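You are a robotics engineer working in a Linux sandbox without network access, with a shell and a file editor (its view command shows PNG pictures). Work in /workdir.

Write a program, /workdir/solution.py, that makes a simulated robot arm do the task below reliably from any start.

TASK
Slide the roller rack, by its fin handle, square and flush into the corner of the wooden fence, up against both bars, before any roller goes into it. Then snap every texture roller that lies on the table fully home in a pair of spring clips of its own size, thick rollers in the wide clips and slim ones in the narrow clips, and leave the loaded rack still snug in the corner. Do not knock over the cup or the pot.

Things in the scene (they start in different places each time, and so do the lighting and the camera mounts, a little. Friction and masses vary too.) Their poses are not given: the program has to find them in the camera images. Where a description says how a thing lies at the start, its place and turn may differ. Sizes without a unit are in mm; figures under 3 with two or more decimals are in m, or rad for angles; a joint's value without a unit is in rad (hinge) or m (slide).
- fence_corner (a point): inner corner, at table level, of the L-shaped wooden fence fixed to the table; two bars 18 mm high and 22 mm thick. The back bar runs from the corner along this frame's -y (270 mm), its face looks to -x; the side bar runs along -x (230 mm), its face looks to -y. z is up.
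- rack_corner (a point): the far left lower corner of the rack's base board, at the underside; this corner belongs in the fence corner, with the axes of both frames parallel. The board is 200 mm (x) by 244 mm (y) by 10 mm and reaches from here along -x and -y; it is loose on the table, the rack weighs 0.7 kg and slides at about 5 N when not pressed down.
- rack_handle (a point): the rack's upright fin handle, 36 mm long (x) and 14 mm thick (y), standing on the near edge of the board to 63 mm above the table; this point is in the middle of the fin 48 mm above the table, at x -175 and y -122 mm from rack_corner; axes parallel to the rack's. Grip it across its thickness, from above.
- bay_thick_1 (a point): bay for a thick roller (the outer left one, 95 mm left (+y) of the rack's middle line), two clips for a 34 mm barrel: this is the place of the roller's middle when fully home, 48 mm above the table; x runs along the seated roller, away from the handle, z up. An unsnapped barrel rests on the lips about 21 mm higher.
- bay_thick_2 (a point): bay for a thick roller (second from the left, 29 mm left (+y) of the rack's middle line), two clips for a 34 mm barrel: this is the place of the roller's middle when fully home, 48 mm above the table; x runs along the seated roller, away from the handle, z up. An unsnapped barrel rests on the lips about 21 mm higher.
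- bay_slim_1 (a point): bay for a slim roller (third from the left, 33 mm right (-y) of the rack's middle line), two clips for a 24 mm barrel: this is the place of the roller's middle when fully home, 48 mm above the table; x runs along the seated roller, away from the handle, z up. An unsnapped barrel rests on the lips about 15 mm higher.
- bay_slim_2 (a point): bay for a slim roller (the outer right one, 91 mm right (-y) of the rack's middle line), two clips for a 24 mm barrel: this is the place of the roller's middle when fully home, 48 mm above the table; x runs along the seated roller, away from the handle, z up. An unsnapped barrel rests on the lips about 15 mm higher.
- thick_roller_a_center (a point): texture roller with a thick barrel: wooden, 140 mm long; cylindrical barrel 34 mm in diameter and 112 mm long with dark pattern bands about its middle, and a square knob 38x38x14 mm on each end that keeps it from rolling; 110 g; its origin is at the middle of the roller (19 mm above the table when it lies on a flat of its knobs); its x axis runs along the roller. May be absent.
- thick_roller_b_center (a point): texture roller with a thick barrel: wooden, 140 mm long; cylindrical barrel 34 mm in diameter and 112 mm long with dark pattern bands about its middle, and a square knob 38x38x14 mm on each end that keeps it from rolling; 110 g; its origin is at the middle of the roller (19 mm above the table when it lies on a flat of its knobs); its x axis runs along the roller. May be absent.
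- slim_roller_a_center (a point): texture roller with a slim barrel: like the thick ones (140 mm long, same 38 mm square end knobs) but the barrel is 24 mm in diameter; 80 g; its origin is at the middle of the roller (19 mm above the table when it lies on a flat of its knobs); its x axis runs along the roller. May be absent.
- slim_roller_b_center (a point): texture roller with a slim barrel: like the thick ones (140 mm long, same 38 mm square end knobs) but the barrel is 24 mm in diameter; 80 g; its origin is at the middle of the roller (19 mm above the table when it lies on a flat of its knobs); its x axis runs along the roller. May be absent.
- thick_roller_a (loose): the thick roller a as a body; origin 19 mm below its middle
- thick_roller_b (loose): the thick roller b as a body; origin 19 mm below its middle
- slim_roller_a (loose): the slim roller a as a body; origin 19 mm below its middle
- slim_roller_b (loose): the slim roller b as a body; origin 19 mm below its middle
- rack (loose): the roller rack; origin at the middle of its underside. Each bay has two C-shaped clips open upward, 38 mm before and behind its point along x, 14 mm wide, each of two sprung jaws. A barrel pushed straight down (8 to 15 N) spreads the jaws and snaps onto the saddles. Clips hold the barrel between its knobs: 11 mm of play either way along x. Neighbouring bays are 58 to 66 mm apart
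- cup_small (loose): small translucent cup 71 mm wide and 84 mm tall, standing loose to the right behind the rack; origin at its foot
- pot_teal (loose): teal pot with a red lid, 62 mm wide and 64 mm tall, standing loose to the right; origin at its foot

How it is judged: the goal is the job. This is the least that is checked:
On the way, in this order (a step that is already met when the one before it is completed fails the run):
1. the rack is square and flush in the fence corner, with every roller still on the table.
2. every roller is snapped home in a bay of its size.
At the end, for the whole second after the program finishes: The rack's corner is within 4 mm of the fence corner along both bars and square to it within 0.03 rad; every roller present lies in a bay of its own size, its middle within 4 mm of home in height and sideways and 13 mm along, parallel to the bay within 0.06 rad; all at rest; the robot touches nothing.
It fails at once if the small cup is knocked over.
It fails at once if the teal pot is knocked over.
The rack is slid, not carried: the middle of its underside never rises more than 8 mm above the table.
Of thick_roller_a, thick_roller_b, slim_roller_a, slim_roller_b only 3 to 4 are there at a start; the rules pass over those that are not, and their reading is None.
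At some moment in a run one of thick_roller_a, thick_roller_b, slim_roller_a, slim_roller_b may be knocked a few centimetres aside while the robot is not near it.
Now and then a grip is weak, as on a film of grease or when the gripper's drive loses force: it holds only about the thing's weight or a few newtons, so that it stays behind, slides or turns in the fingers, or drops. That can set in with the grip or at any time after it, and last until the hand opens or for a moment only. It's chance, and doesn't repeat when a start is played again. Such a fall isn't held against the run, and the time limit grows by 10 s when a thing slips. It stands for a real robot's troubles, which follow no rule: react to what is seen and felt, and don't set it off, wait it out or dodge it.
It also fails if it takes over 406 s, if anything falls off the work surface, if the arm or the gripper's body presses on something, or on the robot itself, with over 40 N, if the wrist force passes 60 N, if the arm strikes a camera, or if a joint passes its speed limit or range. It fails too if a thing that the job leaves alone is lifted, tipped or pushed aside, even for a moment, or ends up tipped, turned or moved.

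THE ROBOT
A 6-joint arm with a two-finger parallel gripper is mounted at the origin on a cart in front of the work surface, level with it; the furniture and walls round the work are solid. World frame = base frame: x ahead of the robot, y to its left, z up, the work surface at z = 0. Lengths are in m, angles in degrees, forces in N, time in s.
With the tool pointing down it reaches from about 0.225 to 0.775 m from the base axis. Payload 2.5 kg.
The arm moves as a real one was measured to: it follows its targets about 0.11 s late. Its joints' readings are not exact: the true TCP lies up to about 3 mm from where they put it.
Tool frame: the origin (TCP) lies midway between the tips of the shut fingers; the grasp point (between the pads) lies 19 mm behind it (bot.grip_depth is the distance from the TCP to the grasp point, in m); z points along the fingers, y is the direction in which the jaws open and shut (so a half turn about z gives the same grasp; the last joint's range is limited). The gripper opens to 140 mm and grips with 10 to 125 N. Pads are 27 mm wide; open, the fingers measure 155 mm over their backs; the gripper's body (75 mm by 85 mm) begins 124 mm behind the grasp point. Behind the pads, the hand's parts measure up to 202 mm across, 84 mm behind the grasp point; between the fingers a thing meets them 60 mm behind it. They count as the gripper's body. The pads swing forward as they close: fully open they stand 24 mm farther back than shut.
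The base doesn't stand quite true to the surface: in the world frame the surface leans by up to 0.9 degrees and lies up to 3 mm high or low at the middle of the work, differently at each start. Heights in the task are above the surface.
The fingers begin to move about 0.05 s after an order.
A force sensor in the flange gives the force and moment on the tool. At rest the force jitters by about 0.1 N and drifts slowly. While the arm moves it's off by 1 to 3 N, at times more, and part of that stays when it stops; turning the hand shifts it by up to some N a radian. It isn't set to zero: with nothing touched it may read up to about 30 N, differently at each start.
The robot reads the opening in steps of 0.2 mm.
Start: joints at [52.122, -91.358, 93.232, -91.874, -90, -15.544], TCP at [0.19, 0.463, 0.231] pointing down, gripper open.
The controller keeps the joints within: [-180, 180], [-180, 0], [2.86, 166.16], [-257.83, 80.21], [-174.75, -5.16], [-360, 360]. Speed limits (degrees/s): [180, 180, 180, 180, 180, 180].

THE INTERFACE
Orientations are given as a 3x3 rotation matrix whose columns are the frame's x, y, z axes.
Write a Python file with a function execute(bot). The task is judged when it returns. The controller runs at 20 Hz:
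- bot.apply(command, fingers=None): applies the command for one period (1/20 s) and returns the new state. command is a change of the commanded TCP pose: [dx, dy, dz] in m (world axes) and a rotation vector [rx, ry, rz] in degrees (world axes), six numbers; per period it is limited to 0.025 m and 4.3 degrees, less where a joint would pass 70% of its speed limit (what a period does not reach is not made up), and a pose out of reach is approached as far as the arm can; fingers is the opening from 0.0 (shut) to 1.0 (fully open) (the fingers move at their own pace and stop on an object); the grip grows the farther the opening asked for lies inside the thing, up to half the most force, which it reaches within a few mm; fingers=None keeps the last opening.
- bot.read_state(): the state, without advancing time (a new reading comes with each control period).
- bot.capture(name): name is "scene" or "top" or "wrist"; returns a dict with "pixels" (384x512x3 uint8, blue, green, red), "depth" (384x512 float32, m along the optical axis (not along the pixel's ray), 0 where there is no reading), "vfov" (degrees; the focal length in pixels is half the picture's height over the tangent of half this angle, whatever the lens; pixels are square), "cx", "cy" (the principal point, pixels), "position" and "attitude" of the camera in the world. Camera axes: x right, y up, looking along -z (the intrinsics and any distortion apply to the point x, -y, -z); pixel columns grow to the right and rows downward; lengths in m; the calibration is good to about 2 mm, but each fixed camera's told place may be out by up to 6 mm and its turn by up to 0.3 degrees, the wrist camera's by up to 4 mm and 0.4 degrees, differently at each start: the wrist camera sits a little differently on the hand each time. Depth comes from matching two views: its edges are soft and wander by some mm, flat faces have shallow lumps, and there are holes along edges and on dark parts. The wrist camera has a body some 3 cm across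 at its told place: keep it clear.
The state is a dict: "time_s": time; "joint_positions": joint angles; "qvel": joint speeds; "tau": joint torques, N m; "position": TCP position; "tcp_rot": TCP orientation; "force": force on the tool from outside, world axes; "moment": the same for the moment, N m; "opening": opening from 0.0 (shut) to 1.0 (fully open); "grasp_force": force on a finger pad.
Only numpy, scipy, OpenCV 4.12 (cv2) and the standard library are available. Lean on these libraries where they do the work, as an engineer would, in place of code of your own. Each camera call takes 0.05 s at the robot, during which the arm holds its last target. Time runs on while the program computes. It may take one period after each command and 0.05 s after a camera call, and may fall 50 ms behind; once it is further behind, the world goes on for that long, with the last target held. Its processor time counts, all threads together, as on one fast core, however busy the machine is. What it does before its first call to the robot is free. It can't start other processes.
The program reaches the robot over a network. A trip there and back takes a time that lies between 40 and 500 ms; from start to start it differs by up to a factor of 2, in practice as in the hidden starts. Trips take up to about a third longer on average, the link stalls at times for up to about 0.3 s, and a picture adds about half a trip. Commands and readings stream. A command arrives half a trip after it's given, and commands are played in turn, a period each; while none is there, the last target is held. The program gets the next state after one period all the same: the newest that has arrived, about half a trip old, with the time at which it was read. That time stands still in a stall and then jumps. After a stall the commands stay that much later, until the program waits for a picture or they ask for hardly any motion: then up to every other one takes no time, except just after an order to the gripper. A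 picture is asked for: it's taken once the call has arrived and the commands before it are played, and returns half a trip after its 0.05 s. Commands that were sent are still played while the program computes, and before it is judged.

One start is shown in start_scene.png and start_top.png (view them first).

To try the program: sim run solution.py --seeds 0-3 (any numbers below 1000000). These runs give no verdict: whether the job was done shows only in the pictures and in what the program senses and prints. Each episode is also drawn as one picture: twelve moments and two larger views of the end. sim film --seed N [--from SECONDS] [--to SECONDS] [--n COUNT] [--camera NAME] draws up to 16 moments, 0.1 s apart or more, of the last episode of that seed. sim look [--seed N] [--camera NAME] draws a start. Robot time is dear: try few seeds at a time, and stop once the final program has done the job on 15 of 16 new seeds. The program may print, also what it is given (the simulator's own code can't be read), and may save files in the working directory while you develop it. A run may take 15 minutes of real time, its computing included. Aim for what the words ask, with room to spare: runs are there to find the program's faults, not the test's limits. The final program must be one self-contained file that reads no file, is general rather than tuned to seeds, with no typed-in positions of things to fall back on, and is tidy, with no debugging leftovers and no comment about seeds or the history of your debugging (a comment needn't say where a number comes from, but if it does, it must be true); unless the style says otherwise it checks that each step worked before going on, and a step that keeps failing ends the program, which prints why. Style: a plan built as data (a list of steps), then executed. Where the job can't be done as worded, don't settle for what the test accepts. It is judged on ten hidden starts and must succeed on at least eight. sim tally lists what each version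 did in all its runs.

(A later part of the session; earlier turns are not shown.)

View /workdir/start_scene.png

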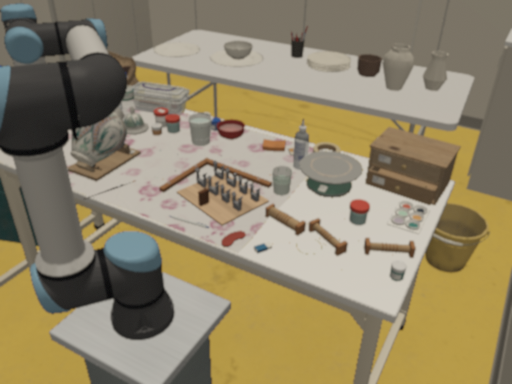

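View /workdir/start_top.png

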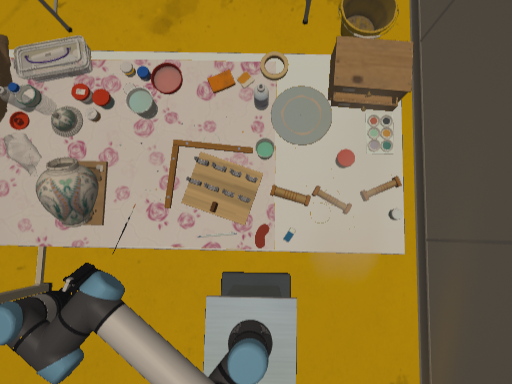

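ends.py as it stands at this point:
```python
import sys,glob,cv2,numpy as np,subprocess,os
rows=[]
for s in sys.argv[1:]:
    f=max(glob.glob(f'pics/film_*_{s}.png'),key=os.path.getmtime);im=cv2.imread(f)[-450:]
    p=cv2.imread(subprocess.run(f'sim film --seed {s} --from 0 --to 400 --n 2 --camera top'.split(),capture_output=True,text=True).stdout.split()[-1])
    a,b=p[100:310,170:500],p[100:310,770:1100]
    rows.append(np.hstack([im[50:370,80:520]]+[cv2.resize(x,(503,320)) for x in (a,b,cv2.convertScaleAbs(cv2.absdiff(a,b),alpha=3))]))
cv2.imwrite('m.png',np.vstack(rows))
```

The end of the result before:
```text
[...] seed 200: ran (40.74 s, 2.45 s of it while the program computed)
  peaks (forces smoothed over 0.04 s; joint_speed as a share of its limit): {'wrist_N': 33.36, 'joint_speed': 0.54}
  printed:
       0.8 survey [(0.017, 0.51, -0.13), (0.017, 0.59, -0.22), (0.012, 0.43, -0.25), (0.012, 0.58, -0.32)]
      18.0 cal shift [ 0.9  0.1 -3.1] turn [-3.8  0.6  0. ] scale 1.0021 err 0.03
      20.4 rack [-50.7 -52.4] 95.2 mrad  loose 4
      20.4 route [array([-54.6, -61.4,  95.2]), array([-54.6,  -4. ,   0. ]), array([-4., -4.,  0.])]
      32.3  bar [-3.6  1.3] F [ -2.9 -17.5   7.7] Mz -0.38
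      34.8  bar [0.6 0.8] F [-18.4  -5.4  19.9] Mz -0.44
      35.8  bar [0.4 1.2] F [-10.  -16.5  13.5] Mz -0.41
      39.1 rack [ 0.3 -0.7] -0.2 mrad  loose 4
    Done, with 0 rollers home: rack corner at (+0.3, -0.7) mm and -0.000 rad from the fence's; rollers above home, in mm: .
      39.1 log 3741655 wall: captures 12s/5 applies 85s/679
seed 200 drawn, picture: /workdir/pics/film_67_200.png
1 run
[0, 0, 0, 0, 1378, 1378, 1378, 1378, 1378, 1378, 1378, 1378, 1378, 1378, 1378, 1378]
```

```bash
cd /workdir && md5sum solution.py && cp solution.py frozen.py && sim run solution.py --seeds 300-303 && python3 ends.py 300 301 302 303
```

View /workdir/m.png

```text
fb433ef30df08682a12a6ac8194a0927  solution.py
seed 300: ran (132.9 s, 2.68 s of it while the program computed)
  peaks (forces smoothed over 0.04 s; joint_speed as a share of its limit): {'wrist_N': 30.47, 'joint_speed': 0.55}
  printed:
    Done, with 4 rollers home: rack corner at (-0.7, -0.2) mm and +0.003 rad from the fence's; rollers above home, in mm: bay_thick_1 -0.5, bay_thick_2 -0.7, bay_slim_1 -0.6, bay_slim_2 -0.5.
seed 301: ran (113.22 s, 1.83 s of it while the program computed)
  peaks (forces smoothed over 0.04 s; joint_speed as a share of its limit): {'wrist_N': 28.87, 'joint_speed': 0.54}
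  printed:
    Done, with 3 rollers home: rack corner at (-0.8, -1.1) mm and -0.000 rad from the fence's; rollers above home, in mm: bay_thick_1 -0.7, bay_slim_1 -0.8, bay_slim_2 -0.5.
seed 302: ran (122.54 s, 2.72 s of it while the program computed)
  peaks (forces smoothed over 0.04 s; joint_speed as a share of its limit): {'wrist_N': 31.48, 'joint_speed': 0.54}
  printed:
    Done, with 3 rollers home: rack corner at (-0.3, -0.1) mm and +0.001 rad from the fence's; rollers above home, in mm: bay_thick_1 -0.7, bay_slim_1 -0.6, bay_slim_2 -0.6.
seed 303: ran (143.38 s, 2.09 s of it while the program computed)
  peaks (forces smoothed over 0.04 s; joint_speed as a share of its limit): {'wrist_N': 26.93, 'joint_speed': 0.57}
  printed:
    Done, with 3 rollers home: rack corner at (-0.1, -0.6) mm and +0.001 rad from the fence's; rollers above home, in mm: bay_thick_1 -0.3, bay_thick_2 -0.7, bay_slim_1 -0.7.
seed 300 drawn, picture: /workdir/pics/film_71_300.png
seed 301 drawn, picture: /workdir/pics/film_71_301.png
seed 302 drawn, picture: /workdir/pics/film_71_302.png
seed 303 drawn, picture: /workdir/pics/film_71_303.png
4 run
```

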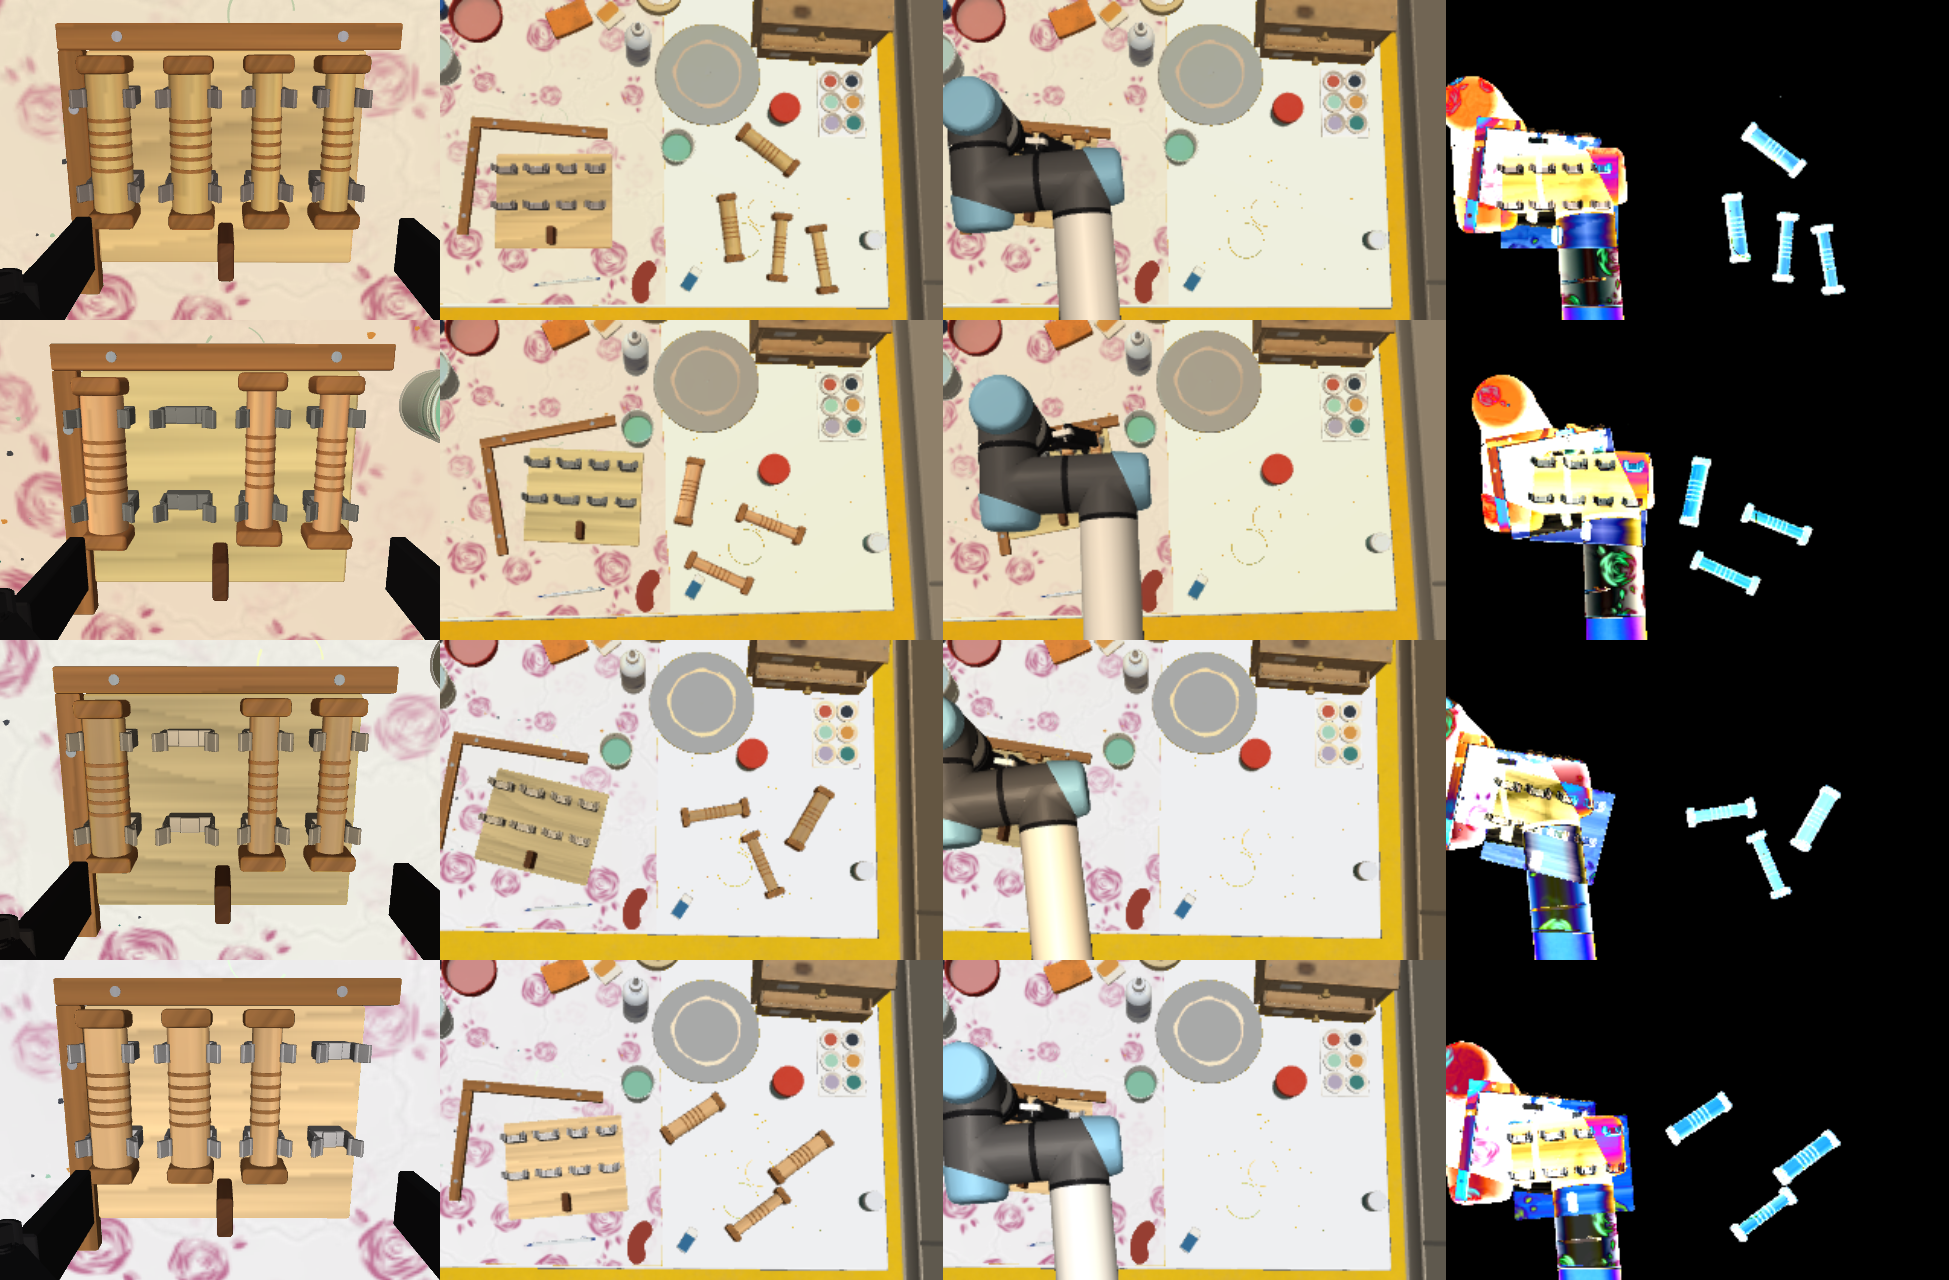

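```bash
cd /workdir && sim run solution.py --seeds 304-307 && python3 ends.py 304 305 306 307
```

View /workdir/m.png

```text
seed 304: ran (123.21 s, 2.08 s of it while the program computed)
  peaks (forces smoothed over 0.04 s; joint_speed as a share of its limit): {'wrist_N': 30.19, 'joint_speed': 0.54}
  printed:
    Done, with 3 rollers home: rack corner at (-0.6, -0.6) mm and +0.001 rad from the fence's; rollers above home, in mm: bay_slim_1 -0.8, bay_slim_2 -0.6, bay_thick_1 -0.7.
seed 305: ran (113.22 s, 2.52 s of it while the program computed)
  peaks (forces smoothed over 0.04 s; joint_speed as a share of its limit): {'wrist_N': 31.32, 'joint_speed': 0.51}
  printed:
    Done, with 3 rollers home: rack corner at (-0.3, -0.5) mm and +0.000 rad from the fence's; rollers above home, in mm: bay_thick_1 -0.6, bay_slim_1 -0.6, bay_slim_2 -0.4.
seed 306: ran (144.37 s, 2.02 s of it while the program computed)
  peaks (forces smoothed over 0.04 s; joint_speed as a share of its limit): {'wrist_N': 31.66, 'joint_speed': 0.55}
  printed:
    Done, with 4 rollers home: rack corner at (+0.1, -0.9) mm and -0.001 rad from the fence's; rollers above home, in mm: bay_thick_1 -0.5, bay_thick_2 -0.4, bay_slim_1 -0.7, bay_slim_2 -0.6.
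seed 307: ran (169.15 s, 2.17 s of it while the program computed)
  peaks (forces smoothed over 0.04 s; joint_speed as a share of its limit): {'wrist_N': 32.19, 'joint_speed': 0.55}
  printed:
    load roller 1, try 1: the roller slipped out of the fingers
    Done, with 4 rollers home: rack corner at (-0.3, -0.1) mm and +0.001 rad from the fence's; rollers above home, in mm: bay_thick_1 -0.5, bay_thick_2 -0.7, bay_slim_1 -0.7, bay_slim_2 -1.0.
seed 304 drawn, picture: /workdir/pics/film_75_304.png
seed 305 drawn, picture: /workdir/pics/film_75_305.png
seed 306 drawn, picture: /workdir/pics/film_75_306.png
seed 307 drawn, picture: /workdir/pics/film_75_307.png
4 run
```

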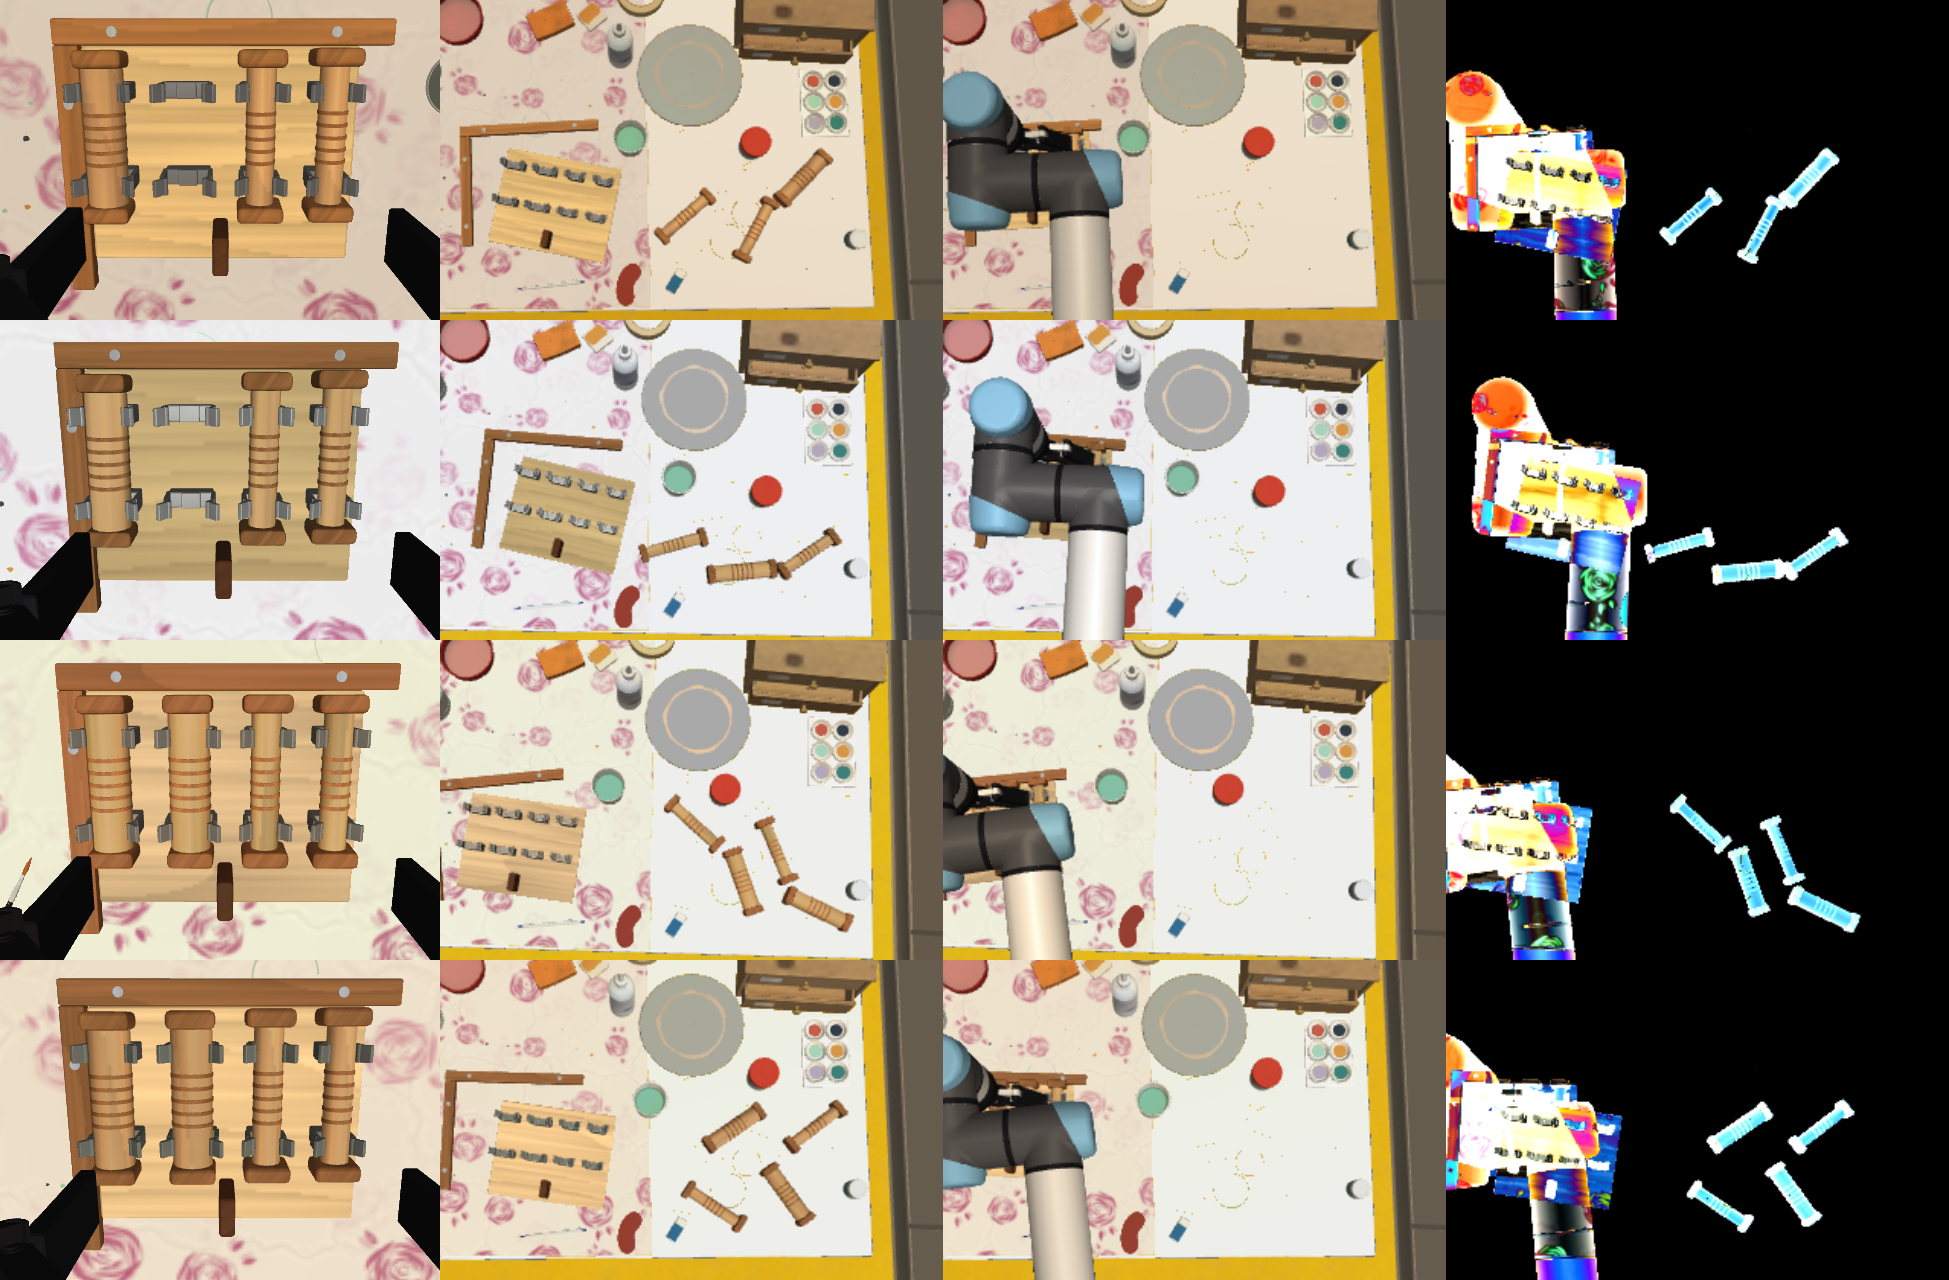

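```bash
cd /workdir && sim run solution.py --seeds 308-311 && python3 ends.py 308 309 310 311
```

View /workdir/m.png

```text
seed 308: ran (138.51 s, 2.31 s of it while the program computed)
  peaks (forces smoothed over 0.04 s; joint_speed as a share of its limit): {'wrist_N': 32.58, 'joint_speed': 0.56}
  printed:
    Done, with 4 rollers home: rack corner at (-0.2, -0.9) mm and -0.001 rad from the fence's; rollers above home, in mm: bay_thick_1 -0.6, bay_thick_2 -0.5, bay_slim_1 -0.4, bay_slim_2 -0.5.
seed 309: ran (165.15 s, 2.04 s of it while the program computed)
  peaks (forces smoothed over 0.04 s; joint_speed as a share of its limit): {'wrist_N': 23.55, 'joint_speed': 0.54}
  printed:
    Done, with 4 rollers home: rack corner at (-0.4, -0.5) mm and +0.000 rad from the fence's; rollers above home, in mm: bay_thick_1 -0.5, bay_slim_1 -0.6, bay_thick_2 -0.6, bay_slim_2 -0.5.
seed 310: ran (138.72 s, 1.96 s of it while the program computed)
  peaks (forces smoothed over 0.04 s; joint_speed as a share of its limit): {'wrist_N': 33.02, 'joint_speed': 0.54}
  printed:
    load roller 3, try 1: the roller slipped out of the fingers
    Done, with 4 rollers home: rack corner at (-0.7, -0.3) mm and +0.001 rad from the fence's; rollers above home, in mm: bay_thick_1 -0.4, bay_thick_2 -0.6, bay_slim_1 -0.7, bay_slim_2 -0.5.
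seed 311: ran (113.75 s, 3.26 s of it while the program computed)
  peaks (forces smoothed over 0.04 s; joint_speed as a share of its limit): {'wrist_N': 30.89, 'joint_speed': 0.57}
  printed:
    Done, with 3 rollers home: rack corner at (-0.9, -0.2) mm and +0.003 rad from the fence's; rollers above home, in mm: bay_thick_1 -0.6, bay_thick_2 -0.4, bay_slim_1 -0.5.
seed 308 drawn, picture: /workdir/pics/film_79_308.png
seed 309 drawn, picture: /workdir/pics/film_79_309.png
seed 310 drawn, picture: /workdir/pics/film_79_310.png
seed 311 drawn, picture: /workdir/pics/film_79_311.png
4 run
```

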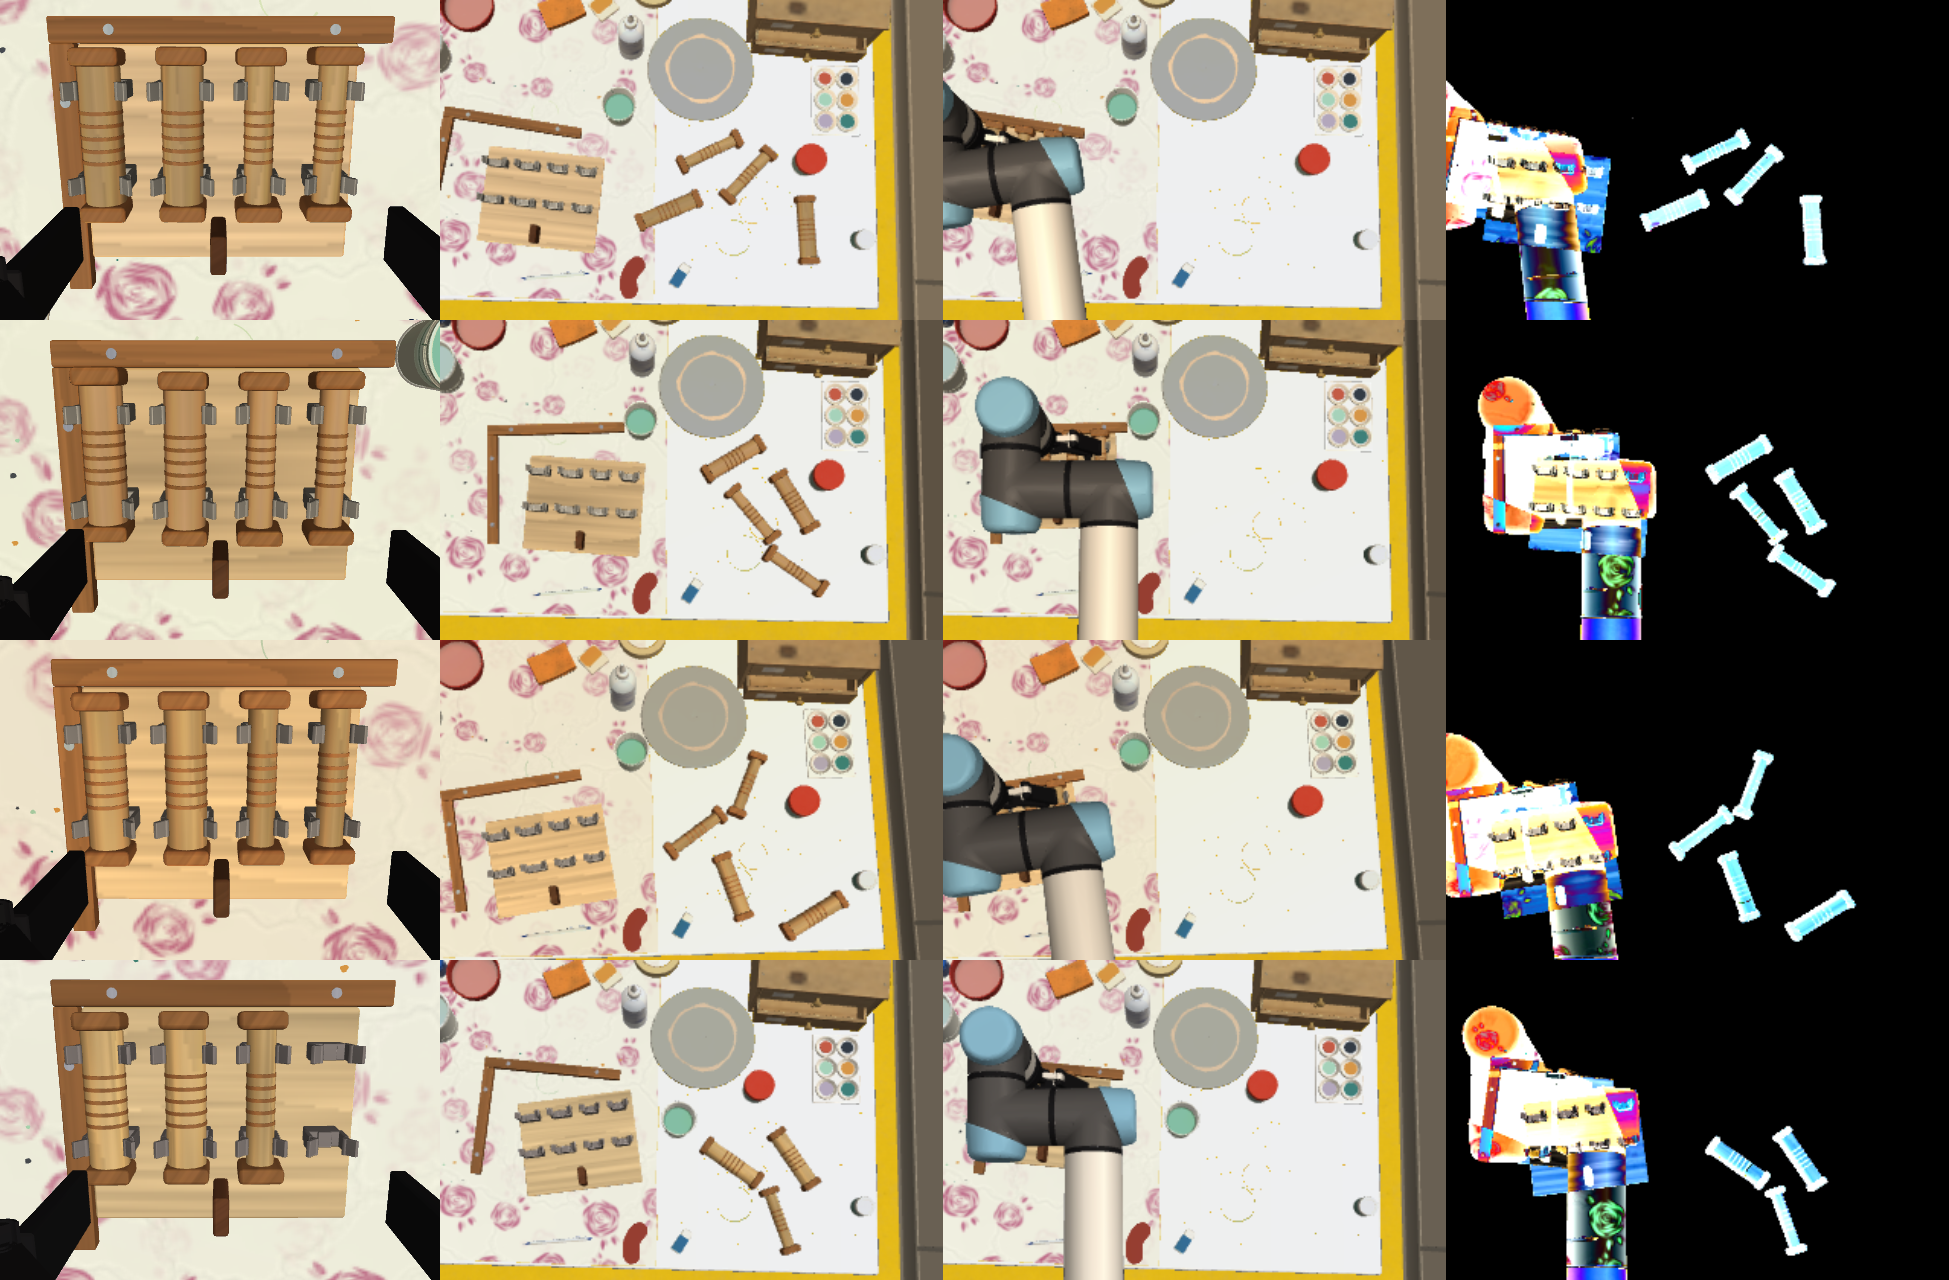

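```bash
cd /workdir && sim run solution.py --seeds 312-315 && python3 ends.py 312 313 314 315
```

View /workdir/m.png

```text
seed 312: ran (162.41 s, 2.77 s of it while the program computed)
  peaks (forces smoothed over 0.04 s; joint_speed as a share of its limit): {'wrist_N': 31.28, 'joint_speed': 0.57}
  printed:
    Done, with 4 rollers home: rack corner at (-0.3, -0.5) mm and +0.002 rad from the fence's; rollers above home, in mm: bay_thick_1 -0.7, bay_thick_2 -0.2, bay_slim_1 -0.4, bay_slim_2 -0.5.
seed 313: ran (140.64 s, 2.83 s of it while the program computed)
  peaks (forces smoothed over 0.04 s; joint_speed as a share of its limit): {'wrist_N': 33.02, 'joint_speed': 0.54}
  printed:
    slide the rack into the corner, try 1: the fin is not held firmly
    Done, with 3 rollers home: rack corner at (-0.2, -0.6) mm and -0.000 rad from the fence's; rollers above home, in mm: bay_thick_1 -0.4, bay_thick_2 -0.6, bay_slim_1 -0.5.
seed 314: ran (163.88 s, 3.0 s of it while the program computed)
  peaks (forces smoothed over 0.04 s; joint_speed as a share of its limit): {'wrist_N': 31.49, 'joint_speed': 0.57}
  printed:
    Done, with 3 rollers home: rack corner at (+0.4, -0.7) mm and -0.002 rad from the fence's; rollers above home, in mm: bay_thick_1 -0.5, bay_thick_2 -0.4, bay_slim_1 -0.5.
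seed 315: ran (153.85 s, 2.87 s of it while the program computed)
  peaks (forces smoothed over 0.04 s; joint_speed as a share of its limit): {'wrist_N': 31.36, 'joint_speed': 0.55}
  printed:
    load roller 3, try 1: the roller slipped out of the fingers
    Done, with 3 rollers home: rack corner at (-0.2, -0.6) mm and +0.000 rad from the fence's; rollers above home, in mm: bay_thick_1 -0.7, bay_thick_2 -0.5, bay_slim_1 -0.5.
seed 312 drawn, picture: /workdir/pics/film_83_312.png
seed 313 drawn, picture: /workdir/pics/film_83_313.png
seed 314 drawn, picture: /workdir/pics/film_83_314.png
seed 315 drawn, picture: /workdir/pics/film_83_315.png
4 run
```

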